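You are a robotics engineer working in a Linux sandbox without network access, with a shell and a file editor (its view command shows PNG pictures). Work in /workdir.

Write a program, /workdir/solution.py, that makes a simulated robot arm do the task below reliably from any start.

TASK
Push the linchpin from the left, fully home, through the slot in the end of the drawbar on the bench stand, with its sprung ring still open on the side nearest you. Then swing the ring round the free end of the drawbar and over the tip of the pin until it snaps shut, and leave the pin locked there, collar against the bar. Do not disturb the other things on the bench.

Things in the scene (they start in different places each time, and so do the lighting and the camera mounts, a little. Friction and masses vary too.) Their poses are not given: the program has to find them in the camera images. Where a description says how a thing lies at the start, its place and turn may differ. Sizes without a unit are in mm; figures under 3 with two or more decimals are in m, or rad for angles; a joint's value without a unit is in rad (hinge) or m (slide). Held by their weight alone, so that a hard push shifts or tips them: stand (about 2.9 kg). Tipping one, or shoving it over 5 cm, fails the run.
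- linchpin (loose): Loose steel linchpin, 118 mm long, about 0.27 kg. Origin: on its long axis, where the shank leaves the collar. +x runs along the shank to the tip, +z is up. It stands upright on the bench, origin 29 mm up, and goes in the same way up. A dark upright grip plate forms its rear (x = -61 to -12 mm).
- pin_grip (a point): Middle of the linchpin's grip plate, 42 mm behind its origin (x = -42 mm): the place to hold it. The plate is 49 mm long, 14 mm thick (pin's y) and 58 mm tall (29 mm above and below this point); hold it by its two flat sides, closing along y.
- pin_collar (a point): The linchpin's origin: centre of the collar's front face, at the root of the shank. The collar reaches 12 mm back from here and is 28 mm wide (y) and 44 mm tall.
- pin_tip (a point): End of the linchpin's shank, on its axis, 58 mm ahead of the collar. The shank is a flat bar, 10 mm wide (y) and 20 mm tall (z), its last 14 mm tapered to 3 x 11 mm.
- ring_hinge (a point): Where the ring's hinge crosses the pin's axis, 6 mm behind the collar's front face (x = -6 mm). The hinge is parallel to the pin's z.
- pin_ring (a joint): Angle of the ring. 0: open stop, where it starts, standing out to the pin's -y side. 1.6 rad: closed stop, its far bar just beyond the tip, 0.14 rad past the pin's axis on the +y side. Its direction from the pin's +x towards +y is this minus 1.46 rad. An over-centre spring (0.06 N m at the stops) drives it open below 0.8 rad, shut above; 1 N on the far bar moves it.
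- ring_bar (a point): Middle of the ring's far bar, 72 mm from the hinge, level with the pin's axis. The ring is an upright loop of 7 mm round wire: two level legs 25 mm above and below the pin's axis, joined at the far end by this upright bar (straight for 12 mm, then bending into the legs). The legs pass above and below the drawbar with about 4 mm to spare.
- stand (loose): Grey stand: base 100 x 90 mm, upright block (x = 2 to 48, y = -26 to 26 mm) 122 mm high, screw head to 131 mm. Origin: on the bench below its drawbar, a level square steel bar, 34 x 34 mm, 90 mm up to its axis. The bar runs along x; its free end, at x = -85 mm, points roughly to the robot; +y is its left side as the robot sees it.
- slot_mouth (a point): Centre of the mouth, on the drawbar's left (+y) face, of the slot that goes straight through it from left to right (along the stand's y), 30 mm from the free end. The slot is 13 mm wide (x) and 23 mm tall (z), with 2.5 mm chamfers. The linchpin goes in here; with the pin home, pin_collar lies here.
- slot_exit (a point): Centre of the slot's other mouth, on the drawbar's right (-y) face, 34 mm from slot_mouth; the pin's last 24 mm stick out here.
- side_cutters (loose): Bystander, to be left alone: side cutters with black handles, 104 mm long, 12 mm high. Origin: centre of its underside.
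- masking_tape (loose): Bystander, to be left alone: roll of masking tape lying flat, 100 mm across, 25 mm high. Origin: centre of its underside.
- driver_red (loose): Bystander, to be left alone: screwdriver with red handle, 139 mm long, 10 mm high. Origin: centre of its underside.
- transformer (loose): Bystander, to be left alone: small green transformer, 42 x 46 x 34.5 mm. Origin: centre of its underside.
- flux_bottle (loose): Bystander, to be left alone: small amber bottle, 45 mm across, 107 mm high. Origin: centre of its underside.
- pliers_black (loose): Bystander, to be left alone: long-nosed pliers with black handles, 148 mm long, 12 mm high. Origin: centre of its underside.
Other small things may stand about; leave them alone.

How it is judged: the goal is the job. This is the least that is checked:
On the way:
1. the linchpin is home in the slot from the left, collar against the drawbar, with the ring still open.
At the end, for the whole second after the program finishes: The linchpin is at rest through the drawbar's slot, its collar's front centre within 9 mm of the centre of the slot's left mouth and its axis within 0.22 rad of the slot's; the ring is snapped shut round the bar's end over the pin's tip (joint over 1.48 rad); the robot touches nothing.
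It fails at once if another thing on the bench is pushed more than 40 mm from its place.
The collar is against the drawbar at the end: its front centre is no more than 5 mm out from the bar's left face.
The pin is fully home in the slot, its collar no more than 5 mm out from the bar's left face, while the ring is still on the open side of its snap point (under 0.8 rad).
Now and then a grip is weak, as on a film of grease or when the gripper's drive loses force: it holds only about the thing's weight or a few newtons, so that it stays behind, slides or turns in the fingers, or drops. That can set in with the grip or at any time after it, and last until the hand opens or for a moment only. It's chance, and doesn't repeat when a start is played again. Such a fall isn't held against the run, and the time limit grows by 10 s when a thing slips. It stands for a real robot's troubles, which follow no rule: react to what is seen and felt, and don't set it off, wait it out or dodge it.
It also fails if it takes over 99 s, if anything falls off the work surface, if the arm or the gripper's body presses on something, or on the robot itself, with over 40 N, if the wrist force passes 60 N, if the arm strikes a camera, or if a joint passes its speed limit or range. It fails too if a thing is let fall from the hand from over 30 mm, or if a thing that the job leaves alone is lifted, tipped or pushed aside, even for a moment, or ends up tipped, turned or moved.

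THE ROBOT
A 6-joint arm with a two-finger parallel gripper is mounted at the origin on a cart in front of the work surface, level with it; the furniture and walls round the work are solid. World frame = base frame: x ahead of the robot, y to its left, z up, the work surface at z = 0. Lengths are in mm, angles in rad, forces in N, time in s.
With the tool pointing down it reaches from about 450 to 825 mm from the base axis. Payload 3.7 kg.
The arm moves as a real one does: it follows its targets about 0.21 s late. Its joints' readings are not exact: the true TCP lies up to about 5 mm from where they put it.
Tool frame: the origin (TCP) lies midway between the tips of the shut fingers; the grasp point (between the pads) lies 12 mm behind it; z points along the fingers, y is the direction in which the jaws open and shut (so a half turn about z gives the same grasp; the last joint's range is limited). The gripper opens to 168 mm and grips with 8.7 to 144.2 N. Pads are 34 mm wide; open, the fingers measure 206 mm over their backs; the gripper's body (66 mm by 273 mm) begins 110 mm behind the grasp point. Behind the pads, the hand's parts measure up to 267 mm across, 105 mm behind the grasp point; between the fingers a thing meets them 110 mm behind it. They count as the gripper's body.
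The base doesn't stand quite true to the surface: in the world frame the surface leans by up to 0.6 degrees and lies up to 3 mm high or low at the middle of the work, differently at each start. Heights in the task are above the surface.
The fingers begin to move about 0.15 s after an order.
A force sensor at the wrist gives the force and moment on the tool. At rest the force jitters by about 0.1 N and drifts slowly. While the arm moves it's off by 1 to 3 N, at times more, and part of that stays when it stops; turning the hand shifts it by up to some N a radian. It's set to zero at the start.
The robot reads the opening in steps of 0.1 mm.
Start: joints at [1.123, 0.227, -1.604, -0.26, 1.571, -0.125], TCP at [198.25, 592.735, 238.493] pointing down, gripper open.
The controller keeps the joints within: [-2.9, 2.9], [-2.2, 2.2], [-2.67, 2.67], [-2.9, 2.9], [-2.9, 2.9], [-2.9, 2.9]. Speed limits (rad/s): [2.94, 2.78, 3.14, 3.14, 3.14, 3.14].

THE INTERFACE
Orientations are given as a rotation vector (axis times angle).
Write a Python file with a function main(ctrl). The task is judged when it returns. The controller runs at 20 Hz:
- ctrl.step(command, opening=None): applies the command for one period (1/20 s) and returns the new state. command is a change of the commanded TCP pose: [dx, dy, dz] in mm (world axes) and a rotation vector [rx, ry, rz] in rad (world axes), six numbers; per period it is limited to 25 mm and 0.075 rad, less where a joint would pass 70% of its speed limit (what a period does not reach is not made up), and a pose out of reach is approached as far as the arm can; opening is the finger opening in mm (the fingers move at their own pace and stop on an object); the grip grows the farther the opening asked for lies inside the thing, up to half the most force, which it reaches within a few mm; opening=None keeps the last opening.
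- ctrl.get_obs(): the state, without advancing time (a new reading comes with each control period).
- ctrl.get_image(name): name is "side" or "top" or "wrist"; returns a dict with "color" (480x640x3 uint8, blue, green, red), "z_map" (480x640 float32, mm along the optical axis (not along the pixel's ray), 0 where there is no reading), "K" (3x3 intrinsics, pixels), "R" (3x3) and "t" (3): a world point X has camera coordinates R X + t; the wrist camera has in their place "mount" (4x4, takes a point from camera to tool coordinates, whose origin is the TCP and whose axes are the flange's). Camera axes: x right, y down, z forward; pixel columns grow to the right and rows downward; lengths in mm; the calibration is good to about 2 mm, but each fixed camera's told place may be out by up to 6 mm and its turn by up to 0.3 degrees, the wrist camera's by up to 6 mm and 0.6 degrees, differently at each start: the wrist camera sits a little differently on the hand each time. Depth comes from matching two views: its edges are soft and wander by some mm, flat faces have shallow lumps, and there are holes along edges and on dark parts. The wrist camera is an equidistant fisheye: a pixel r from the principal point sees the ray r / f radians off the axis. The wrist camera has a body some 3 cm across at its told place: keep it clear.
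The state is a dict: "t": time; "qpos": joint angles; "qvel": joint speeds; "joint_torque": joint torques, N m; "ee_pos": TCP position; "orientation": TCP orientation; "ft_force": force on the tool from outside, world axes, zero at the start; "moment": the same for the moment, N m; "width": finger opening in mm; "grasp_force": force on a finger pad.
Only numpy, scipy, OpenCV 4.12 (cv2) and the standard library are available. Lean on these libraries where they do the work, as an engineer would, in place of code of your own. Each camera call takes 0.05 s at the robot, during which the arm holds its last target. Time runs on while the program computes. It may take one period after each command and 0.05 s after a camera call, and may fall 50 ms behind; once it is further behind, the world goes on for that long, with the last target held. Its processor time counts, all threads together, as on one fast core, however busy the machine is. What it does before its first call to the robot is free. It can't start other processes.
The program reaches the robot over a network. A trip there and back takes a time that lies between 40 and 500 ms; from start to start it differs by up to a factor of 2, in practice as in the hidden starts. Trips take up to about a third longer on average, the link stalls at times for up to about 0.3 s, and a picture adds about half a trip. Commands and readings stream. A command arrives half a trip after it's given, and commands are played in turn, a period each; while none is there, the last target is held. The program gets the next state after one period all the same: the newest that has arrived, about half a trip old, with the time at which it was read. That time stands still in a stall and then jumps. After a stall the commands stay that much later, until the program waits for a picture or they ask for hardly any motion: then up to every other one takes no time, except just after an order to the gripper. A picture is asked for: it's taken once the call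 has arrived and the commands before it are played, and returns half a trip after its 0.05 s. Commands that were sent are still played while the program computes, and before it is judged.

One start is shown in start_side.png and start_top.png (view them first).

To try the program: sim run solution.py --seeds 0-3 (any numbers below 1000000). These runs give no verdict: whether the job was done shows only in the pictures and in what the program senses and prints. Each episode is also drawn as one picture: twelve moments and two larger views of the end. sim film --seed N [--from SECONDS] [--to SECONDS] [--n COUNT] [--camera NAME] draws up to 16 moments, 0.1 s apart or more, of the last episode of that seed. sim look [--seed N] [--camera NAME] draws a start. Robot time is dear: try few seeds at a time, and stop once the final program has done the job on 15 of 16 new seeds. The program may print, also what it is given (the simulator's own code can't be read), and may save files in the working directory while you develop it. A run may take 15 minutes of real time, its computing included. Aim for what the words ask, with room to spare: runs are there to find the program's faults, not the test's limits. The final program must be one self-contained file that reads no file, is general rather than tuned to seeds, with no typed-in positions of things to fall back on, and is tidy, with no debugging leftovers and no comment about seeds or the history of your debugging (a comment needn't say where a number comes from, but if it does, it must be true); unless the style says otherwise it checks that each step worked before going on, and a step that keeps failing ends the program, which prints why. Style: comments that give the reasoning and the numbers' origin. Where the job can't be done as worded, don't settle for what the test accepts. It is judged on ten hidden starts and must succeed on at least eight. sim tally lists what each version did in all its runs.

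View /workdir/start_side.png

View /workdir/start_top.png

```bash
cd /workdir; ls -la; sim --help; sim run --help; sim film --help; sim look --help; nproc; python3 -c "import matplotlib; print(1)"
```

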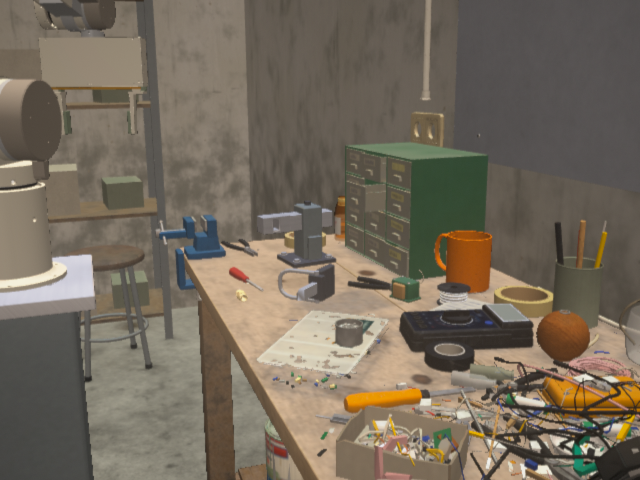

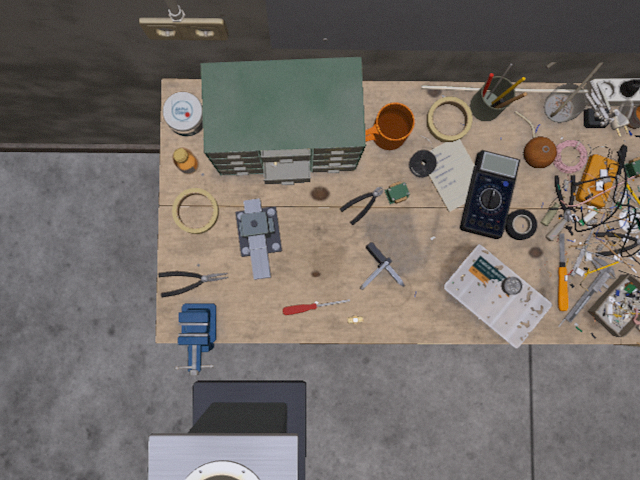

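```text
total 888
drwxr-xr-x  3 agent agent   4096 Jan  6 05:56 .
drwxr-xr-x 23 root  root    4096 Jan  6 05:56 ..
drwxr-xr-x  2 agent agent   4096 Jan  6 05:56 pics
-rw-r--r--  1 agent agent 373855 Jan  1  1970 start_side.png
-rw-r--r--  1 agent agent 516793 Jan  1  1970 start_top.png
usage: sim [-h] {run,look,film,tally} ...

positional arguments:
  {run,look,film,tally}

options:
  -h, --help            show this help message and exit
usage: sim run [-h] [--seeds SEEDS] [--film] program

positional arguments:
  program

options:
  -h, --help     show this help message and exit
  --seeds SEEDS
  --film
usage: sim film [-h] [--seed SEED] [--from START] [--to STOP] [--n N]
                [--camera CAMERA]

options:
  -h, --help       show this help message and exit
  --seed SEED
  --from START
  --to STOP
  --n N
  --camera CAMERA
usage: sim look [-h] [--seed SEED] [--camera CAMERA]

options:
  -h, --help       show this help message and exit
  --seed SEED
  --camera CAMERA
4
Traceback (most recent call last):
  File "<string>", line 1, in <module>
    import matplotlib; print(1)
    ^^^^^^^^^^^^^^^^^
ModuleNotFoundError: No module named 'matplotlib'
```

```bash
cd /workdir; mkdir -p data; cat > cap.py <<'E'
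import numpy as np, pickle, time
def main(ctrl):
    o=ctrl.get_obs(); print(o)
    d={n:ctrl.get_image(n) for n in ("top","side","wrist")}
    d['top2']=ctrl.get_image('top')
    d['obs']=ctrl.get_obs(); print(d['obs']['t'])
    for n in ("top","side","wrist"):
        print(n,{k:v for k,v in d[n].items() if k not in('color','z_map')})
    pickle.dump(d,open('data/cap_%d.pkl'%int(abs(d['top']['t'][0])*1000),'wb'))
E
sim run cap.py --seeds 0-5; ls data pics
```

```text
seed 0: ran (2.92 s)
  peaks (forces smoothed over 0.04 s; joint_speed as a share of its limit): {'wrist_N': 0.05, 'joint_speed': 0.0}
  printed:
    {'t': 0.0, 'qpos': array([ 1.12289835,  0.22662384, -1.60423262, -0.25952597,  1.57080265,
           -0.12510644]), 'qvel': array([ 0.00165059, -0.00098439, -0.00322863, -0.00155022, -0.0028617 ,
           -0.00011588]), 'joint_torque': array([-5.91219325e-02, -5.01935318e+01,  3.69124872e+01, -8.76535506e+00,
           -2.07325417e-02,  4.39399597e-03]), 'ee_pos': array([198.17952731, 592.58754594, 238.35121162]), 'orientation': array([ 2.54934528e+00,  1.83544862e+00, -7.41475777e-04]), 'ft_force': array([0., 0., 0.]), 'moment': array([-4.58963862e-05, -6.45776816e-04,  3.90637112e-04]), 'grasp_force': 0.0, 'width': 168.046}
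    1.5
    top {'K': array([[643.70294459,   0.        , 315.98033317],
           [  0.        , 643.70294459, 241.79355746],
           [  0.        ,   0.        ,   1.        ]]), 'R': array([[ 0.00267199, -0.9999891 , -0.00382922],
           [-0.99591855, -0.00231561, -0.09022684],
           [ 0.09021699,  0.00405468, -0.99591388]]), 't': array([-165.80229442,  582.57235422, 1347.26781042])}
    side {'K': array([[672.26681517,   0.        , 308.48173799],
           [  0.        , 672.26681517, 235.25235734],
           [  0.        ,   0.        ,   1.        ]]), 'R': array([[ 0.94626174, -0.32245335, -0.02475004],
           [-0.09537962, -0.20513254, -0.97407565],
           [ 0.30901692,  0.92409116, -0.22486455]]), 't': array([-590.72549517,   98.76285389, 1333.58579916])}
    wrist {'K': array([[371.64829954,   0.        , 317.28086962],
           [  0.        , 371.64829954, 242.56225515],
           [  0.        ,   0.        ,   1.        ]]), 'mount': array([[ 9.70937468e-04, -9.64146876e-01, -2.65367402e-01,
             9.05503964e+01],
           [ 9.99999515e-01,  8.91740326e-04,  4.18922393e-04,
             1.53294780e+01],
           [-1.67263903e-04, -2.65367680e-01,  9.64147274e-01,
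            -2.19201230e+02],
           [ 0.00000000e+00,  0.00000000e+00,  0.00000000e+00,
             1.00000000e+00]])}
seed 1: ran (2.74 s)
  peaks (forces smoothed over 0.04 s; joint_speed as a share of its limit): {'wrist_N': 0.04, 'joint_speed': 0.0}
  printed:
    {'t': 0.0, 'qpos': array([ 1.12290541,  0.2266311 , -1.60423653, -0.25952449,  1.57080872,
           -0.12509831]), 'qvel': array([-0.00068292,  0.00084107, -0.00318282, -0.00093547,  0.00401514,
            0.00262941]), 'joint_torque': array([-3.75946975e-01, -4.99325263e+01,  3.70097588e+01, -8.79254527e+00,
           -2.58157327e-02,  1.01814641e-02]), 'ee_pos': array([198.17253174, 592.5874812 , 238.34423619]), 'orientation': array([ 2.54934567e+00,  1.83544682e+00, -7.63496163e-04]), 'ft_force': array([0., 0., 0.]), 'moment': array([0.00748492, 0.00498966, 0.0028204 ]), 'grasp_force': 0.0, 'width': 168.046}
    1.3333
    top {'K': array([[643.70294459,   0.        , 315.98033317],
           [  0.        , 643.70294459, 241.79355746],
           [  0.        ,   0.        ,   1.        ]]), 'R': array([[-0.01923211, -0.99979687,  0.0060291 ],
           [-0.99815574,  0.01885257, -0.05770353],
           [ 0.05757814, -0.00712774, -0.99831556]]), 't': array([-171.37546341,  552.52984693, 1356.52239026])}
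    side {'K': array([[672.26681517,   0.        , 308.48173799],
           [  0.        , 672.26681517, 235.25235734],
           [  0.        ,   0.        ,   1.        ]]), 'R': array([[ 0.95013723, -0.31129041, -0.01837202],
           [-0.09958647, -0.24707689, -0.9638649 ],
           [ 0.29550259,  0.91763353, -0.26575726]]), 't': array([-595.12367149,   70.50608279, 1337.55147188])}
    wrist {'K': array([[371.64829954,   0.        , 317.28086962],
           [  0.        , 371.64829954, 242.56225515],
           [  0.        ,   0.        ,   1.        ]]), 'mount': array([[ 9.70937468e-04, -9.64146876e-01, -2.65367402e-01,
             9.05507552e+01],
           [ 9.99999515e-01,  8.91740326e-04,  4.18922393e-04,
             1.53253155e+01],
           [-1.67263903e-04, -2.65367680e-01,  9.64147274e-01,
            -2.19197348e+02],
           [ 0.00000000e+00,  0.00000000e+00,  0.00000000e+00,
             1.00000000e+00]])}
seed 2: ran (2.74 s)
  peaks (forces smoothed over 0.04 s; joint_speed as a share of its limit): {'wrist_N': 0.02, 'joint_speed': 0.0}
  printed:
    {'t': 0.0, 'qpos': array([ 1.12290453,  0.22723906, -1.60495362, -0.25953023,  1.57079956,
           -0.12509591]), 'qvel': array([-0.00109374, -0.00147603,  0.00224467,  0.0016569 ,  0.00208907,
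           -0.00262094]), 'joint_torque': array([ 1.78784946e-02, -4.52326353e+01,  3.34864583e+01, -8.74228642e+00,
           -1.57103041e-02, -8.06697150e-03]), 'ee_pos': array([198.03407634, 592.29142438, 237.57828244]), 'orientation': array([ 2.54882907,  1.83506857, -0.00257569]), 'ft_force': array([0., 0., 0.]), 'moment': array([-0.0001149,  0.0010874,  0.00082  ]), 'grasp_force': 0.0, 'width': 168.046}
    1.3083
    top {'K': array([[643.70294459,   0.        , 315.98033317],
           [  0.        , 643.70294459, 241.79355746],
           [  0.        ,   0.        ,   1.        ]]), 'R': array([[-0.02934659, -0.99949235, -0.01240207],
           [-0.99558324,  0.03033426, -0.08884732],
           [ 0.08917842,  0.00973993, -0.99596804]]), 't': array([-159.56726315,  571.89435363, 1371.1520115 ])}
    side {'K': array([[672.26681517,   0.        , 308.48173799],
           [  0.        , 672.26681517, 235.25235734],
           [  0.        ,   0.        ,   1.        ]]), 'R': array([[ 0.95051357, -0.31015006, -0.01819034],
           [-0.08581791, -0.20583207, -0.97481713],
           [ 0.29859544,  0.92813797, -0.22226261]]), 't': array([-597.43122003,  110.56547273, 1336.79099244])}
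    wrist {'K': array([[371.64829954,   0.        , 317.28086962],
           [  0.        , 371.64829954, 242.56225515],
           [  0.        ,   0.        ,   1.        ]]), 'mount': array([[ 9.70937468e-04, -9.64146876e-01, -2.65367402e-01,
             9.05533873e+01],
           [ 9.99999515e-01,  8.91740326e-04,  4.18922393e-04,
             1.53207397e+01],
           [-1.67263903e-04, -2.65367680e-01,  9.64147274e-01,
            -2.19192991e+02],
           [ 0.00000000e+00,  0.00000000e+00,  0.00000000e+00,
             1.00000000e+00]])}
seed 3: ran (2.75 s)
  peaks (forces smoothed over 0.04 s; joint_speed as a share of its limit): {'wrist_N': 0.05, 'joint_speed': 0.0}
  printed:
    {'t': 0.0, 'qpos': array([ 1.12289618,  0.22662621, -1.60423783, -0.25952687,  1.57080273,
           -0.12509982]), 'qvel': array([-0.00171013,  0.00189718,  0.00023817,  0.00074064, -0.00088195,
           -0.00188525]), 'joint_torque': array([ 4.19122797e-01, -5.03074121e+01,  3.68884173e+01, -8.74605328e+00,
            2.08572673e-02, -1.56514392e-03]), 'ee_pos': array([198.17994218, 592.58536004, 238.34710659]), 'orientation': array([ 2.54935080e+00,  1.83543559e+00, -7.50762711e-04]), 'ft_force': array([0., 0., 0.]), 'moment': array([-0.00589246,  0.00092292,  0.00449197]), 'grasp_force': 0.0, 'width': 168.046}
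    1.3333
    top {'K': array([[643.70294459,   0.        , 315.98033317],
           [  0.        , 643.70294459, 241.79355746],
           [  0.        ,   0.        ,   1.        ]]), 'R': array([[-0.01244531, -0.99990166, -0.00646467],
           [-0.99643554,  0.01294112, -0.08335913],
           [ 0.08343459,  0.00540419, -0.9964986 ]]), 't': array([-170.1887105 ,  564.23097635, 1365.5678289 ])}
    side {'K': array([[672.26681517,   0.        , 308.48173799],
           [  0.        , 672.26681517, 235.25235734],
           [  0.        ,   0.        ,   1.        ]]), 'R': array([[ 0.94867198, -0.31403028,  0.03750274],
           [-0.04204814, -0.24276804, -0.96917265],
           [ 0.31345402,  0.91785002, -0.24351163]]), 't': array([-599.70465327,   43.98544493, 1336.21145147])}
    wrist {'K': array([[371.64829954,   0.        , 317.28086962],
           [  0.        , 371.64829954, 242.56225515],
           [  0.        ,   0.        ,   1.        ]]), 'mount': array([[ 9.70937468e-04, -9.64146876e-01, -2.65367402e-01,
             9.05525896e+01],
           [ 9.99999515e-01,  8.91740326e-04,  4.18922393e-04,
             1.53270120e+01],
           [-1.67263903e-04, -2.65367680e-01,  9.64147274e-01,
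            -2.19198795e+02],
           [ 0.00000000e+00,  0.00000000e+00,  0.00000000e+00,
             1.00000000e+00]])}
seed 4: ran (2.98 s)
  peaks (forces smoothed over 0.04 s; joint_speed as a share of its limit): {'wrist_N': 0.04, 'joint_speed': 0.0}
  printed:
    {'t': 0.0, 'qpos': array([ 1.12290494,  0.22723271, -1.60423352, -0.25952512,  1.57080525,
           -0.12510014]), 'qvel': array([-0.00041095,  0.00083887, -0.00108994, -0.00200463, -0.00129945,
            0.00076621]), 'joint_torque': array([-2.60316674e-01, -4.48173792e+01,  3.69955631e+01, -8.78750779e+00,
           -3.67352270e-02, -6.10433821e-03]), 'ee_pos': array([198.15578368, 592.5494461 , 237.97306366]), 'orientation': array([ 2.54910951e+00,  1.83527944e+00, -1.58546897e-03]), 'ft_force': array([0., 0., 0.]), 'moment': array([ 0.00104528, -0.00195502,  0.00914851]), 'grasp_force': 0.0, 'width': 168.046}
    1.5083
    top {'K': array([[643.70294459,   0.        , 315.98033317],
           [  0.        , 643.70294459, 241.79355746],
           [  0.        ,   0.        ,   1.        ]]), 'R': array([[-0.03231637, -0.99945633,  0.00653407],
           [-0.99561557,  0.03161665, -0.08803424],
           [ 0.08777979, -0.00935037, -0.99609602]]), 't': array([-165.02933705,  594.0636131 , 1338.38660151])}
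    side {'K': array([[672.26681517,   0.        , 308.48173799],
           [  0.        , 672.26681517, 235.25235734],
           [  0.        ,   0.        ,   1.        ]]), 'R': array([[ 0.94708933, -0.32054359,  0.01654124],
           [-0.06355356, -0.23779366, -0.9692343 ],
           [ 0.31461524,  0.9169002 , -0.24558352]]), 't': array([-610.98565789,   83.69443018, 1327.82661203])}
    wrist {'K': array([[371.64829954,   0.        , 317.28086962],
           [  0.        , 371.64829954, 242.56225515],
           [  0.        ,   0.        ,   1.        ]]), 'mount': array([[ 9.70937468e-04, -9.64146876e-01, -2.65367402e-01,
             9.05493477e+01],
           [ 9.99999515e-01,  8.91740326e-04,  4.18922393e-04,
             1.53249937e+01],
           [-1.67263903e-04, -2.65367680e-01,  9.64147274e-01,
            -2.19197147e+02],
           [ 0.00000000e+00,  0.00000000e+00,  0.00000000e+00,
             1.00000000e+00]])}
seed 5: ran (3.66 s)
  peaks (forces smoothed over 0.04 s; joint_speed as a share of its limit): {'wrist_N': 0.05, 'joint_speed': 0.0}
  printed:
    {'t': 0.0, 'qpos': array([ 1.12290312,  0.22723638, -1.60495483, -0.2595351 ,  1.57080519,
           -0.12510408]), 'qvel': array([ 0.00084263,  0.00365798, -0.00182189, -0.00379092,  0.00108935,
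           -0.00018719]), 'joint_torque': array([-8.26154350e-02, -4.52872340e+01,  3.34646902e+01, -8.73069006e+00,
           -3.73747237e-02,  5.07970437e-03]), 'ee_pos': array([198.03385528, 592.29302717, 237.58040003]), 'orientation': array([ 2.54882936,  1.83508184, -0.0025712 ]), 'ft_force': array([0., 0., 0.]), 'moment': array([-0.00880445, -0.00309662, -0.00075114]), 'grasp_force': 0.0, 'width': 168.046}
    2.1667
    top {'K': array([[643.70294459,   0.        , 315.98033317],
           [  0.        , 643.70294459, 241.79355746],
           [  0.        ,   0.        ,   1.        ]]), 'R': array([[-0.02026016, -0.99977307, -0.00658322],
           [-0.99480832,  0.02081548, -0.09961491],
           [ 0.09972933,  0.00453082, -0.99500429]]), 't': array([-168.09009762,  576.59297213, 1364.00343691])}
    side {'K': array([[672.26681517,   0.        , 308.48173799],
           [  0.        , 672.26681517, 235.25235734],
           [  0.        ,   0.        ,   1.        ]]), 'R': array([[ 0.95614507, -0.29193295, -0.02370125],
           [-0.08837671, -0.21040849, -0.97361071],
           [ 0.27924211,  0.93300773, -0.22698112]]), 't': array([-579.72113083,   92.2923567 , 1348.6700164 ])}
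    wrist {'K': array([[371.64829954,   0.        , 317.28086962],
           [  0.        , 371.64829954, 242.56225515],
           [  0.        ,   0.        ,   1.        ]]), 'mount': array([[ 9.70937468e-04, -9.64146876e-01, -2.65367402e-01,
             9.05535605e+01],
           [ 9.99999515e-01,  8.91740326e-04,  4.18922393e-04,
             1.53234644e+01],
           [-1.67263903e-04, -2.65367680e-01,  9.64147274e-01,
            -2.19195467e+02],
           [ 0.00000000e+00,  0.00000000e+00,  0.00000000e+00,
             1.00000000e+00]])}
6 run
data:
cap_159567.pkl
cap_165029.pkl
cap_165802.pkl
cap_168090.pkl
cap_170188.pkl
cap_171375.pkl

pics:
```

```bash
cd /workdir; cat > v.py <<'E'
import pickle,glob,numpy as np,cv2
rows=[]
for f in sorted(glob.glob('data/cap_*')):
    d=pickle.load(open(f,'rb')); im=d['top']
    K,R,t=im['K'],im['R'],im['t']; z=im['z_map']
    v,u=np.mgrid[:480,:640]
    P=np.stack([(u-K[0,2])/K[0,0]*z,(v-K[1,2])/K[1,1]*z,z],-1); W=(P-t)@R
    h=cv2.applyColorMap(np.clip((W[...,2]+10)/150*255,0,255).astype('uint8'),cv2.COLORMAP_TURBO); h[z==0]=0
    a=np.hstack([im['color'][150:350,150:470],h[150:350,150:470]])
    rows.append(cv2.resize(a,None,fx=2.5,fy=2.5,interpolation=cv2.INTER_NEAREST))
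    print(f,W[150,150],W[340,460],-R.T@t)
cv2.imwrite('a.png',np.vstack(rows[:3]));cv2.imwrite('b.png',np.vstack(rows[3:]))
cv2.imwrite('c.png',d['wrist']['color'])
E
python3 v.py
```

View /workdir/a.png

View /workdir/b.png

View /workdir/c.png

```text
data/cap_159567.pkl [ 942.46816342  361.01985589 -638.63002525] [ 442.40850494 -190.18917938 1414.45589986] [ 442.40850494 -190.18917938 1414.45589986]
data/cap_165029.pkl [ 938.09802145  309.61208114 -556.09160846] [ 370.46345894 -485.15019151   -0.64876848] [ 468.64253243 -171.20750217 1386.53781831]
data/cap_165802.pkl [ 944.753774    380.11116176 -666.13658016] [ 375.18078925 -471.95585766    6.51399992] [ 459.09119528 -169.91421387 1393.69147807]
data/cap_168090.pkl [ 932.30825259  337.22251262 -562.59174895] [ 355.40562084 -486.88764067    5.21732731] [ 434.16279852 -186.23407374 1413.5199491 ]
data/cap_170188.pkl [ 932.74189324  371.17188431 -684.22051266] [ 446.1661537  -184.85354647 1406.72002077] [ 446.1661537  -184.85354647 1406.72002077]
data/cap_171375.pkl [ 908.69315708  358.77678422 -735.67782995] [ 261.02254602 -653.45844473 -736.83902729] [ 470.10888977 -172.08832013 1387.15356696]
```

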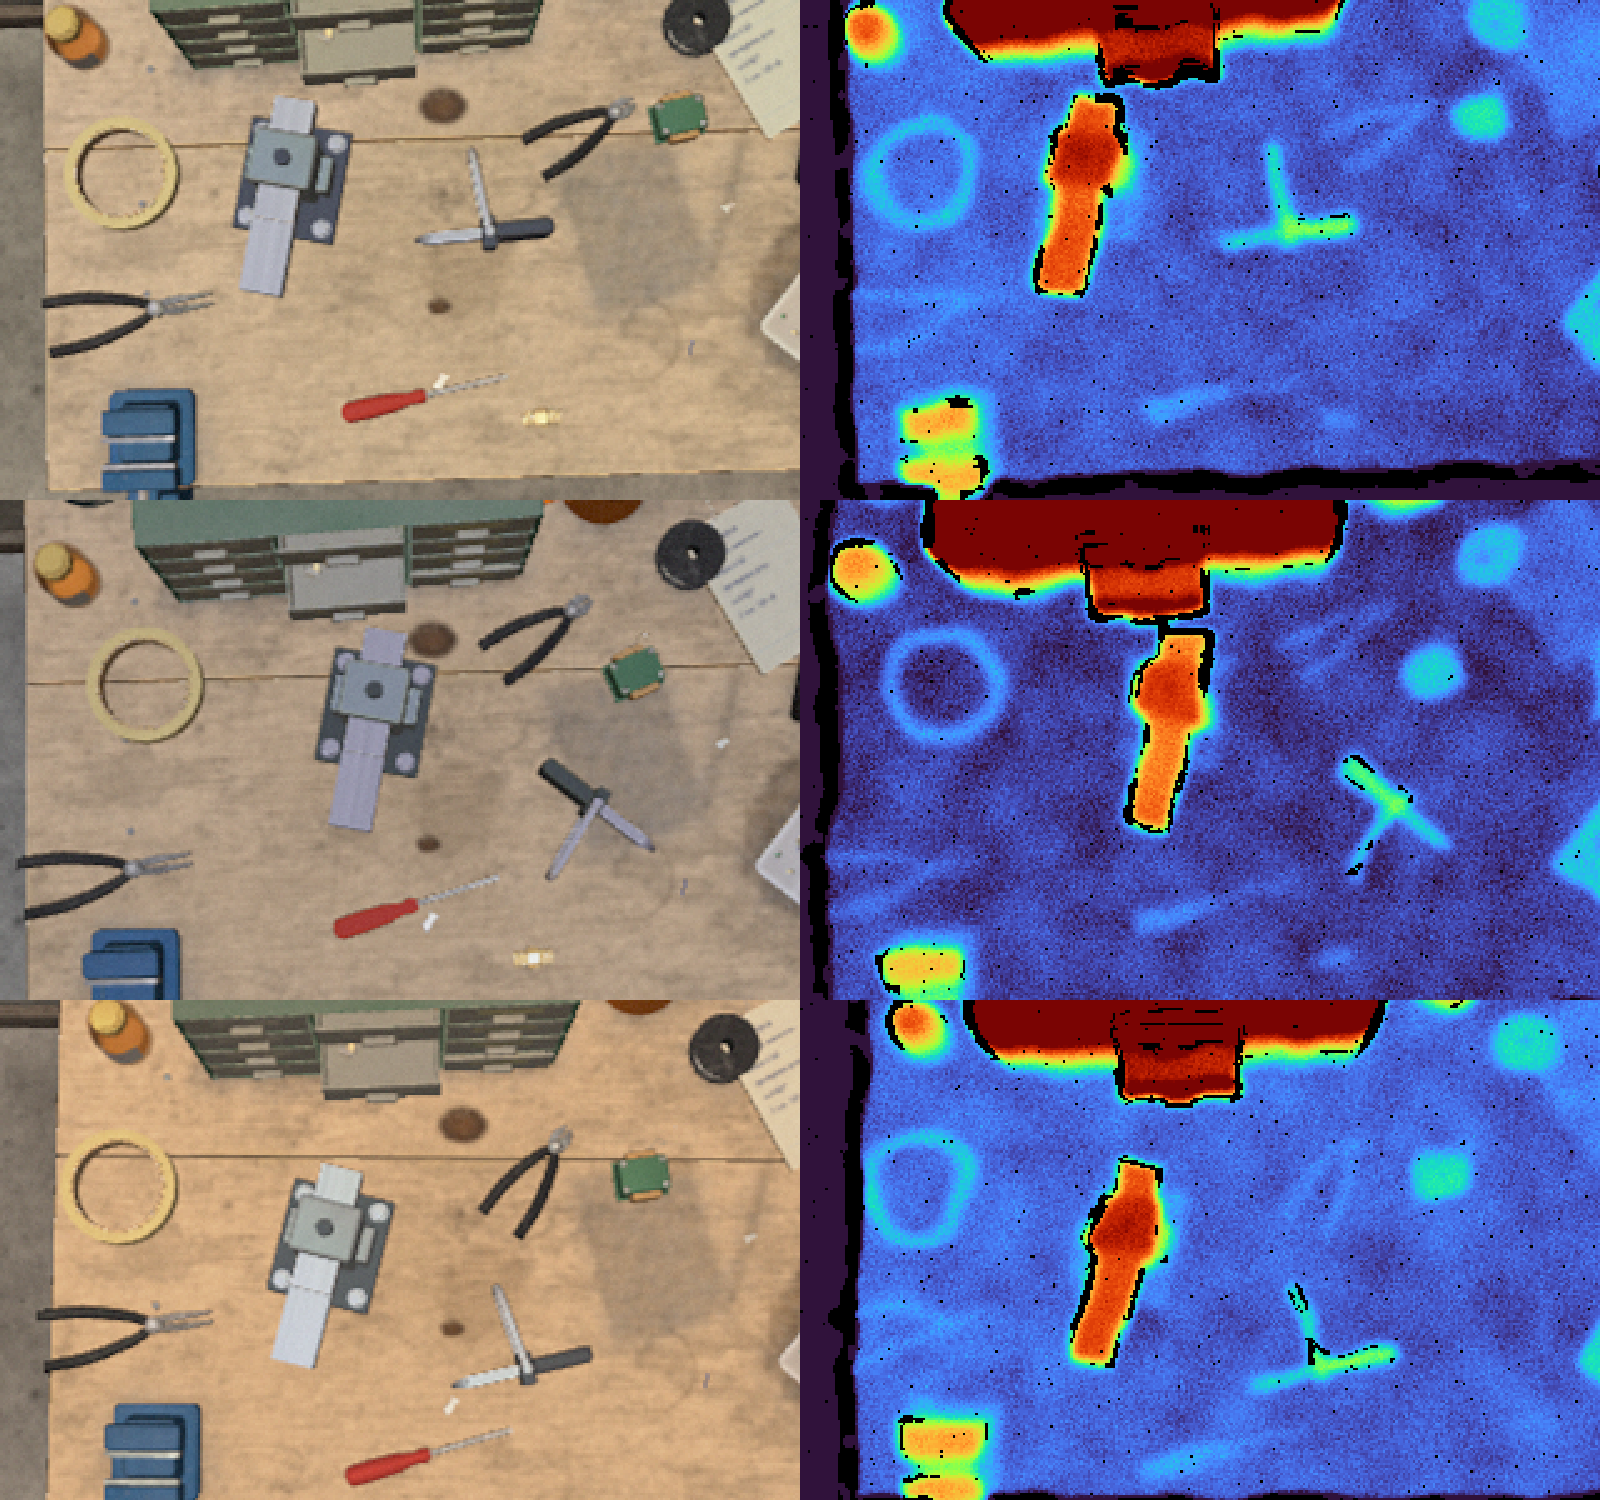

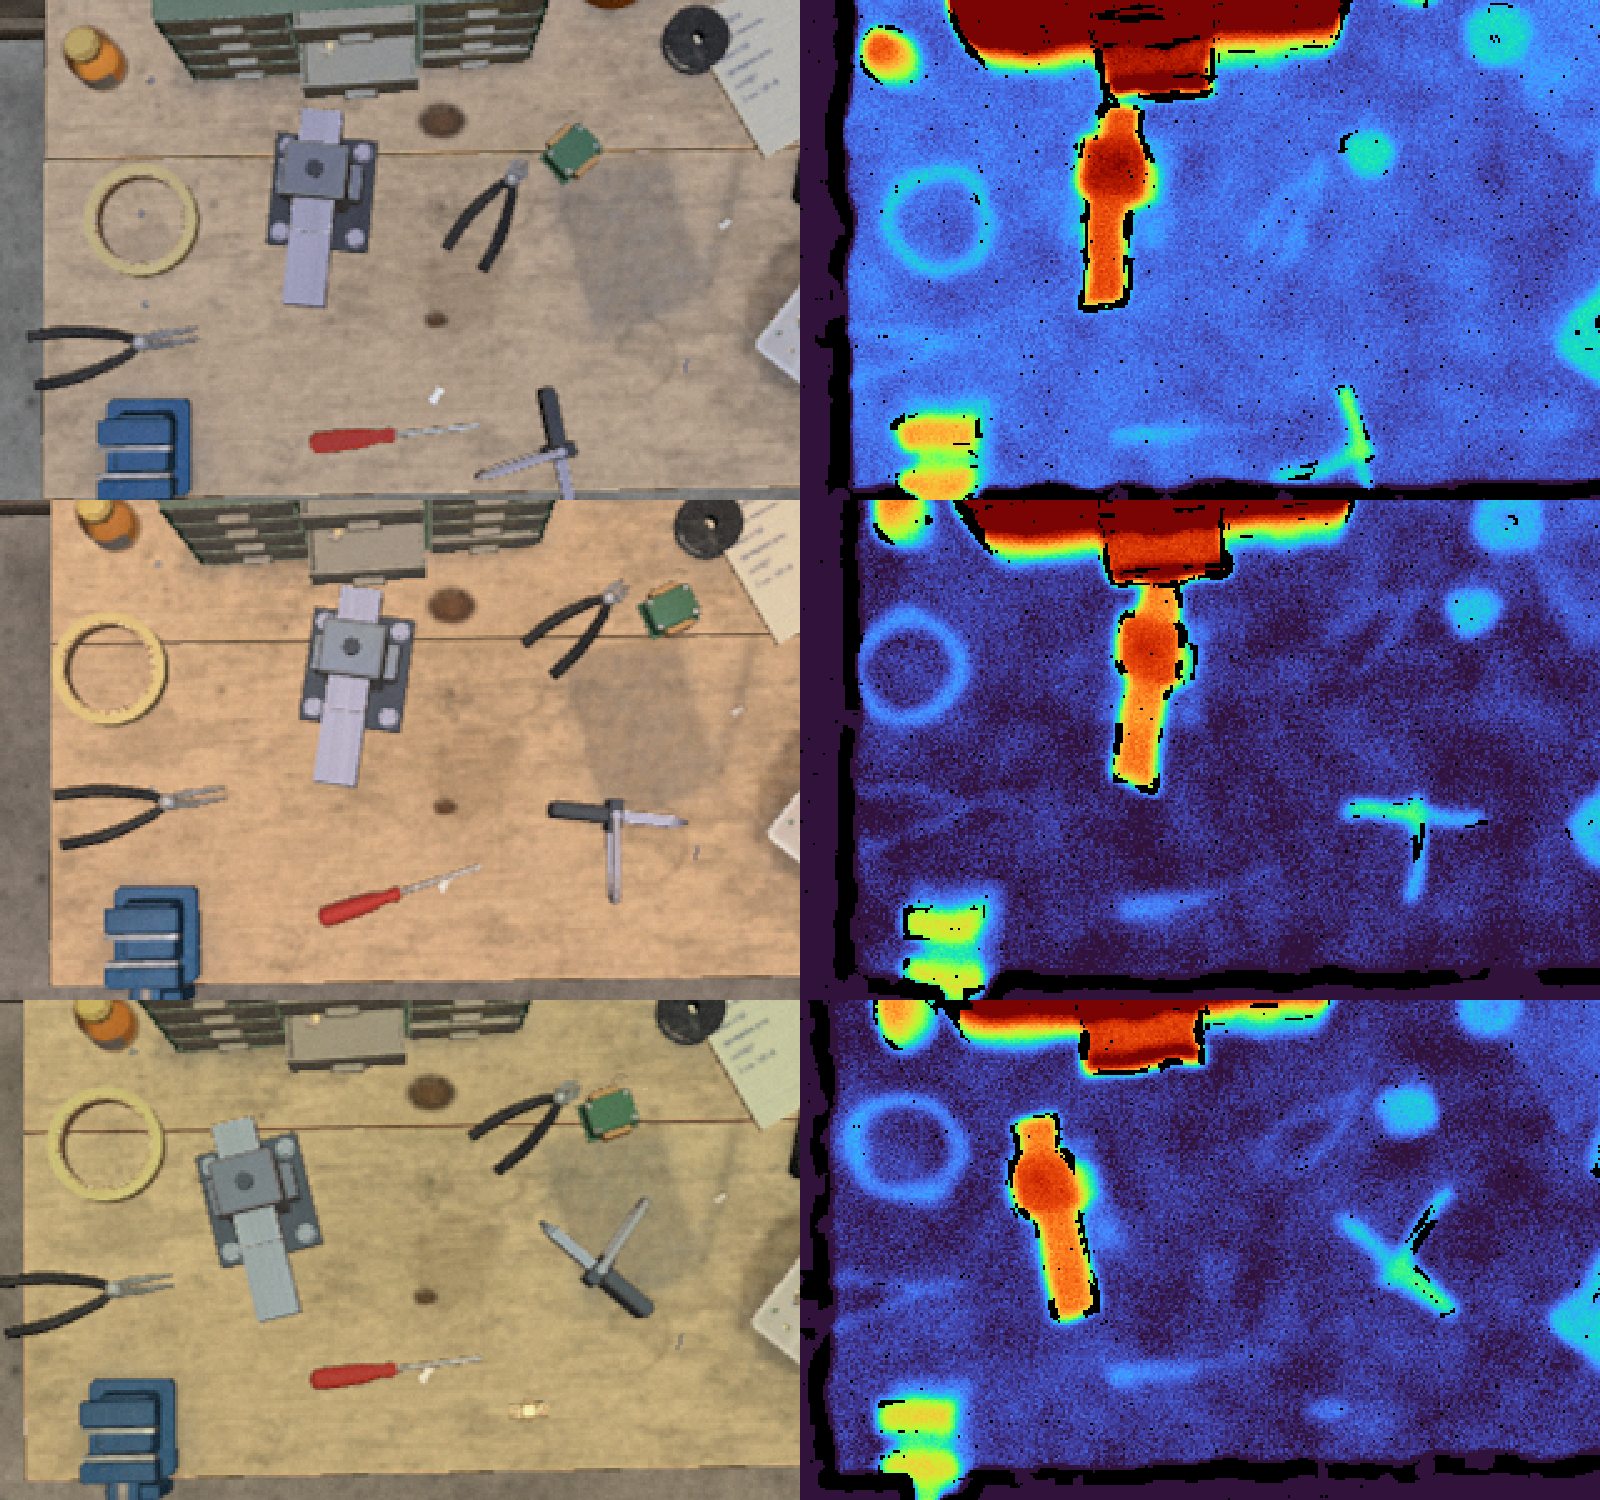

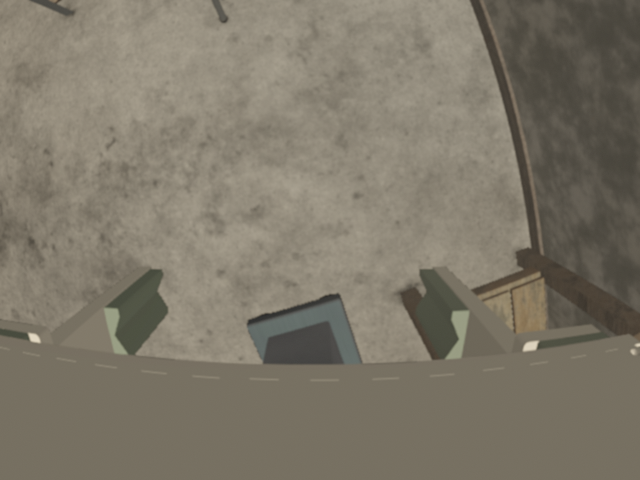

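```bash
cd /workdir; cat > base.py <<'E'
import cv2
import numpy as np
from scipy import ndimage, optimize
from scipy.spatial.transform import Rotation

DT=0.05
def pose(p=(0,0,0), rv=(0,0,0)):
    T=np.eye(4); T[:3,:3]=Rotation.from_rotvec(rv).as_matrix(); T[:3,3]=p; return T
def apply(T,p): return np.asarray(p,float)@T[:3,:3].T+T[:3,3]
def yaw_of(T): return np.arctan2(T[1,0],T[0,0])
def wrap(a): return (a+np.pi)%(2*np.pi)-np.pi
def down(p,yaw): return pose(p,(0,0,yaw))@pose(rv=(np.pi,0,0))
inv=np.linalg.inv

CELL=2.0; X0,Y0,NX,NY=250.,-650.,330,520
def cloud(im):
    K=im['K'];z=im['z_map']; v,u=np.nonzero(z>0); d=z[v,u]
    P=np.stack([(u-K[0,2])/K[0,0]*d,(v-K[1,2])/K[1,1]*d,d],-1)
    return (P-im['t'])@im['R']
def height_map(ims):
    W=np.vstack([cloud(i) for i in ims])
    ij=np.rint((W[:,:2]-(X0,Y0))/CELL).astype(int)
    ok=(ij>=0).all(1)&(ij<(NX,NY)).all(1); W,ij=W[ok],ij[ok]
    S=W[::7]; S=S[abs(S[:,2])<30]; A=np.c_[S[:,:2],np.ones(len(S))]; c=np.array([0,0,np.median(S[:,2])])
    for tol in (10,6,4,4):
        m=abs(A@c-S[:,2])<tol; c=np.linalg.lstsq(A[m],S[m,2],rcond=None)[0]
    h=W[:,2]-W[:,:2]@c[:2]-c[2]
    H=np.full((NX,NY),-1e4,np.float32); np.maximum.at(H,(ij[:,0],ij[:,1]),h)
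    d,idx=ndimage.distance_transform_edt(H<-40,return_indices=True)
    H=H[tuple(idx)]; H[d>4]=0
    return H,c
def template(boxes,yaw,n):
    g=np.mgrid[-n:n+1,-n:n+1].transpose(1,2,0)*CELL
    c,s=np.cos(yaw),np.sin(yaw); x=g[...,0]*c+g[...,1]*s; y=-g[...,0]*s+g[...,1]*c
    T=np.zeros(x.shape,np.float32)
    for x0,x1,y0,y1,h in boxes: T[(x>=x0)&(x<=x1)&(y>=y0)&(y<=y1)]=h
    return cv2.GaussianBlur(T,(0,0),1.0)
PIN=[(0,56,-5,5,36),(-10,2,-40,0,40),(-6,6,-74,-40,36),(-12,0,-14,14,48),(-61,-12,-7,7,55)]
STAND=[(-30,70,-45,45,10),(-85,75,-17,17,107),(2,48,-26,26,122)]
def match(H,boxes,yaws,n,cap):
    H=np.clip(H,0,cap); best=(1e9,)
    for a in yaws:
        T=template(boxes,a,n); M=cv2.dilate((T>5).astype('uint8'),np.ones((11,11))).astype('float32')
        r=cv2.matchTemplate(H,T,cv2.TM_SQDIFF,mask=M)/(T*T).sum()
        v,_,l,_=cv2.minMaxLoc(r)
        if v<best[0]: best=(v,X0+(l[1]+n)*CELL,Y0+(l[0]+n)*CELL,a)
    return best
def coarse(ims):
    H,c=height_map(ims)
    return H,c,match(H,STAND,np.arange(-.7,.71,.04),52,140),match(H,PIN,np.arange(-np.pi,np.pi,.1),46,120)
E
cat > v.py <<'E'
from base import *
import pickle,glob,time
cv2.setNumThreads(1)
for f in sorted(glob.glob('data/cap_*')):
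    d=pickle.load(open(f,'rb')); t=time.time()
    H,c,s,p=coarse([d['top'],d['top2']]); print(np.round(c,4),np.round(s,2),np.round(p,2),time.time()-t)
    H2=H.copy(); i,j=int((p[1]-X0)/2),int((p[2]-Y0)/2); H2[i-40:i+40,j-40:j+40]=0
    print('   second',np.round(match(H2,PIN,np.arange(-np.pi,np.pi,.1),46,120),2))
    j=int((-80-Y0)/2); print([(X0+2*i,int(H[i,j]),int(H[i,j+60])) for i in range(210,270,5)])
cv2.imwrite('a.png',cv2.resize(cv2.applyColorMap(np.clip(H[::-1,::-1]+10,0,255).astype('uint8'),cv2.COLORMAP_TURBO),None,fx=2,fy=2))
E
python3 v.py
```

View /workdir/a.png

```text
[0.0091 0.0087 2.0597] [ 1.60e-01  5.98e+02 -6.60e+01 -2.20e-01] [ 1.90e-01  5.62e+02 -2.34e+02  1.66e+00] 2.0375542640686035
   second [ 5.00e-01  7.86e+02 -4.98e+02  2.56e+00]
[(670.0, 80, 0), (680.0, 55, 1), (690.0, 26, 2), (700.0, 12, 3), (710.0, 35, 4), (720.0, 92, 4), (730.0, 233, 3), (740.0, 233, 75), (750.0, 235, 68), (760.0, 237, 0), (770.0, 232, 0), (780.0, 236, 0)]
[-4.100e-03 -5.000e-04  1.889e+00] [ 1.40e-01  5.86e+02 -1.42e+02 -2.20e-01] [ 2.00e-01  5.18e+02 -3.36e+02 -2.24e+00] 2.1506705284118652
   second [ 5.30e-01  6.32e+02 -1.00e+01 -2.44e+00]
[(670.0, -5, 10), (680.0, -2, 15), (690.0, 9, 8), (700.0, 33, 0), (710.0, 183, -2), (720.0, 208, 3), (730.0, 234, 111), (740.0, 231, 122), (750.0, 234, 128), (760.0, 234, 140), (770.0, 238, 121), (780.0, 234, 104)]
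[3.100e-03 5.300e-03 6.852e+00] [ 9.00e-02  5.54e+02 -8.40e+01 -3.00e-01] [ 1.70e-01  4.66e+02 -2.48e+02  1.76e+00] 1.9884123802185059
   second [ 4.70e-01  6.38e+02  3.80e+01 -2.04e+00]
[(670.0, 5, 3), (680.0, 8, 7), (690.0, 18, -1), (700.0, 31, -5), (710.0, 19, 0), (720.0, 187, -2), (730.0, 236, -5), (740.0, 234, 8), (750.0, 235, 43), (760.0, 232, 0), (770.0, 235, 0), (780.0, 238, 130)]
[2.9000e-03 7.9000e-03 8.0712e+00] [ 1.2e-01  5.9e+02 -9.2e+01 -1.0e-01] [ 1.80e-01  3.76e+02 -2.98e+02 -2.94e+00] 1.925750494003296
   second [ 5.10e-01  6.28e+02  2.40e+01 -1.54e+00]
[(670.0, 25, 2), (680.0, 12, 10), (690.0, 13, 0), (700.0, 20, 2), (710.0, 62, 0), (720.0, 236, 0), (730.0, 232, 3), (740.0, 234, 16), (750.0, 233, 29), (760.0, 235, 80), (770.0, 238, 118), (780.0, 233, 71)]
[ 1.26000e-02 -9.00000e-04 -1.14664e+01] [ 2.0e-01  5.9e+02 -1.2e+02 -1.8e-01] [ 1.70e-01  4.88e+02 -3.54e+02 -1.64e+00] 2.1880953311920166
   second [ 5.1e-01  6.8e+02  9.0e+01 -7.4e-01]
[(670.0, 1, 4), (680.0, 0, 3), (690.0, 0, 6), (700.0, 6, 4), (710.0, 45, 1), (720.0, 233, 4), (730.0, 235, 4), (740.0, 231, 2), (750.0, 232, 68), (760.0, 237, 53), (770.0, 235, 83), (780.0, 237, 82)]
[-0.0067  0.0022  0.738 ] [ 9.00e-02  5.64e+02 -4.80e+01  2.20e-01] [ 2.60e-01  5.18e+02 -3.30e+02  8.60e-01] 2.116305112838745
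   second [4.70e-01 6.64e+02 1.26e+02 6.00e-02]
[(670.0, 2, 0), (680.0, 105, -1), (690.0, 119, -4), (700.0, 108, -3), (710.0, 164, -2), (720.0, 231, 8), (730.0, 237, 24), (740.0, 237, 138), (750.0, 231, 128), (760.0, 234, 153), (770.0, 238, 167), (780.0, 238, 150)]
```

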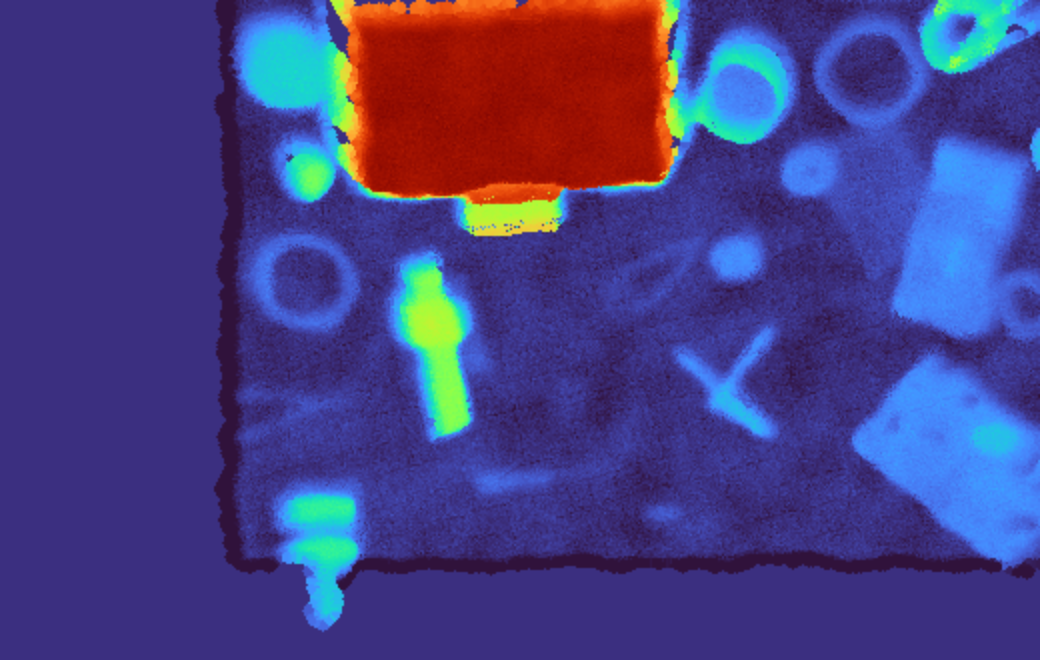

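```bash
cd /workdir; cat base.py > ex1.py; cat >> ex1.py <<'E'
import pickle
class Arm:
    def __init__(s,ctrl):
        s.c=ctrl; s.o=ctrl.get_obs(); s.T=s.meas(); s.log=[]; s.pics=[]
    def meas(s): return pose(s.o['ee_pos'],s.o['orientation'])
    def step(s,T=None,op=None):
        T=s.T if T is None else T
        d=np.r_[T[:3,3]-s.T[:3,3],Rotation.from_matrix(T[:3,:3]@s.T[:3,:3].T).as_rotvec()]
        s.o=s.c.step(d,op); s.T=T; s.log.append((T,s.o))
    def move(s,p,yaw,v=250,w=1.0):
        p0=s.T[:3,3].copy(); y0=s.yaw; p=np.array(p,float)
        D=np.linalg.norm(p-p0); n=int(max(1.57*D/v,1.57*abs(yaw-y0)/w,np.sqrt(5*D/600),.2)/DT)+1
        for i in range(1,n+1):
            u=(1-np.cos(np.pi*i/n))/2; s.step(down(p0+(p-p0)*u,y0+(yaw-y0)*u))
        s.yaw=yaw
    def wait(s,t,op=None):
        for i in range(int(t/DT)): s.step(op=op if i==0 else None)
    def pic(s,name):
        s.wait(.7); im=s.c.get_image('wrist'); s.wait(.1); s.pics.append((name,im,s.meas(),s.o)); print(name,s.o['t'],np.round(s.meas()[:3,3]-s.T[:3,3],2),np.round(s.o['qpos'],2),np.round(s.o['ft_force'],2),np.round(s.o['moment'],3),s.o['width'],s.o['grasp_force'])
def main(ctrl):
    a=Arm(ctrl); a.yaw=yaw_of(a.T)
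    top=ctrl.get_image('top')
    H,c,s,p=coarse([top]); print(s,p)
    S=pose((s[1],s[2],0),(0,0,s[3])); P=pose((p[1],p[2],29),(0,0,p[3]))
    a.wait(.1,70)
    a.move((480,250,240),0); 
    sy=s[3]-np.pi/2
    a.move(apply(S,(-55,170,150)),sy); a.pic('s1')
    a.move(apply(S,(-55,115,95)),sy); a.pic('s2')
    a.move(apply(S,(-55,60,170)),sy); a.pic('s3')
    py=p[3] if p[3]<2.2 else p[3]-2*np.pi
    a.move(apply(P,(-40,0,140)),py); a.pic('p1')
    a.move(apply(P,(-40,0,50)),py); a.pic('p2')
    a.move(apply(P,(-40,0,-10)),py); a.pic('p3')
    a.wait(1.2,0); a.pic('g')
    a.move(apply(P,(-40,0,140)),py); a.pic('lift')
    a.move(apply(S,(-55,135,170)),sy); a.pic('over')
    a.move(apply(S,(-55,135,80)),sy); a.pic('pre')
    a.move(apply(S,(-55,135,170)),sy)
    a.move((400,-50,170),sy,v=100); a.pic('near')
    pickle.dump((a.pics,a.log,S,P),open('data/ex1_%d.pkl'%s[1],'wb'))
E
sim run ex1.py --seeds 3-4; ls pics data
```

```text
seed 3: ran (35.25 s, 1.04 s of it while the program computed)
  peaks (forces smoothed over 0.04 s; joint_speed as a share of its limit): {'wrist_N': 4.42, 'joint_speed': 0.25}
  printed:
    (0.1928735226392746, 594.0, -120.0, np.float64(-0.1799999999999995)) (0.16137295961380005, 488.0, -352.0, np.float64(-1.6415926535897918))
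    s1 8.0833 [0.07 0.17 0.16] [-0.04  0.19 -1.95 -0.57  1.57  1.71] [-0.3  -0.54 -0.29] [-0.018 -0.012  0.006] 69.934 0.0
    s2 10.05 [0.11 0.17 0.22] [-0.13  0.27 -2.06 -0.76  1.57  1.62] [-0.39 -0.39 -0.17] [-0.028 -0.005 -0.003] 69.934 0.0
    s3 12.1583 [0.04 0.16 0.07] [-0.23  0.1  -1.98 -0.51  1.57  1.52] [-0.37 -0.45 -0.41] [-0.019 -0.011 -0.011] 69.934 0.0
    p1 14.9333 [0.11 0.24 0.17] [-0.7   0.18 -1.89 -0.5   1.57  0.94] [-0.48 -0.46 -0.18] [-0.038 -0.009 -0.008] 69.934 0.0
    p2 16.9917 [0.13 0.1  0.31] [-0.7   0.35 -2.   -0.79  1.57  0.94] [-0.42 -0.44 -0.23] [-0.032 -0.013 -0.002] 69.934 0.0
    p3 18.8917 [0.12 0.11 0.25] [-0.7   0.51 -2.04 -0.97  1.57  0.94] [-0.14 -0.38 -0.17] [-0.026  0.001  0.002] 69.934 0.0
    g 21.2 [0.14 0.12 0.2 ] [-0.7   0.51 -2.04 -0.97  1.57  0.94] [0.11 0.1  0.63] [ 0.077 -0.091  0.004] 13.724 72.05350041389465
    lift 23.5 [0.05 0.19 0.04] [-0.7   0.18 -1.89 -0.5   1.57  0.94] [ 0.01 -0.46 -3.04] [ 0.025 -0.037 -0.001] 13.724 72.05270648002625
    over 26.8167 [0.07 0.09 0.16] [-0.1   0.13 -1.94 -0.51  1.57  1.65] [-0.16 -0.37 -2.85] [ 0.025 -0.035  0.005] 13.724 72.05278873443604
    pre 28.8833 [0.12 0.16 0.24] [-0.1   0.31 -2.06 -0.8   1.57  1.65] [-0.11 -0.36 -2.88] [ 0.028 -0.041  0.003] 13.724 72.05289602279663
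    near 33.7417 [0.06 0.13 0.13] [-0.32 -0.4  -2.4  -0.42  1.57  1.43] [-0.15 -0.18 -2.75] [ 0.026 -0.032  0.007] 13.724 72.0535397529602
seed 4: ran (35.28 s, 0.99 s of it while the program computed)
  peaks (forces smoothed over 0.04 s; joint_speed as a share of its limit): {'wrist_N': 4.44, 'joint_speed': 0.24}
  printed:
    (0.1582908034324646, 584.0, -142.0, np.float64(-0.21999999999999953)) (0.20565006136894226, 516.0, -338.0, np.float64(-2.3415926535897924))
    s1 8.2333 [0.09 0.23 0.54] [-0.07  0.18 -1.96 -0.57  1.57  1.72] [ 1.19  0.93 -0.14] [ 0.008 -0.041 -0.019] 69.934 0.0
    s2 10.3 [0.11 0.15 0.57] [-0.17  0.25 -2.08 -0.76  1.57  1.62] [1.04 0.81 0.01] [ 0.003 -0.044 -0.009] 69.934 0.0
    s3 12.4 [0.07 0.22 0.44] [-0.27  0.08 -2.   -0.51  1.57  1.52] [1.25 0.77 0.02] [ 0.006 -0.053 -0.022] 69.934 0.0
    p1 15.0583 [0.15 0.29 0.55] [-0.64  0.3  -1.73 -0.46  1.57  1.7 ] [1.13 0.44 0.03] [-0.014 -0.06  -0.016] 69.934 0.0
    p2 17.1417 [0.13 0.17 0.61] [-0.64  0.46 -1.84 -0.73  1.57  1.7 ] [1.04 0.5  0.14] [-0.015 -0.045 -0.01 ] 69.934 0.0
    p3 19.0417 [0.12 0.13 0.62] [-0.64  0.59 -1.87 -0.89  1.57  1.7 ] [1.09 0.44 0.24] [-0.005 -0.039 -0.022] 69.934 0.0
    g 21.4 [0.06 0.06 0.54] [-0.64  0.59 -1.87 -0.89  1.57  1.7 ] [1.36 0.52 0.91] [-0.033 -0.119  0.006] 13.724 72.08139538764954
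    lift 23.7083 [-0.01  0.12  0.4 ] [-0.64  0.3  -1.73 -0.46  1.57  1.7 ] [ 1.01  0.33 -2.67] [ 0.017 -0.092 -0.016] 13.724 72.08096265792847
    over 26.8917 [0.13 0.14 0.54] [-0.14  0.12 -1.96 -0.51  1.57  1.66] [ 0.78  0.92 -2.71] [ 0.063 -0.059 -0.014] 13.724 72.08170294761658
    pre 28.9583 [0.15 0.19 0.62] [-0.14  0.3  -2.08 -0.81  1.57  1.66] [ 0.89  0.66 -2.54] [ 0.054 -0.064 -0.011] 13.724 72.08131313323975
    near 33.6917 [0.08 0.17 0.5 ] [-0.32 -0.4  -2.4  -0.42  1.57  1.47] [ 1.05  0.7  -2.72] [ 0.057 -0.064 -0.018] 13.724 72.08157777786255
seed 3 drawn, picture: /workdir/pics/film_8_3.png
seed 4 drawn, picture: /workdir/pics/film_8_4.png
2 run
data:
cap_159567.pkl
cap_165029.pkl
cap_165802.pkl
cap_168090.pkl
cap_170188.pkl
cap_171375.pkl
ex1_584.pkl
ex1_594.pkl

pics:
film_8_3.png
film_8_4.png
```

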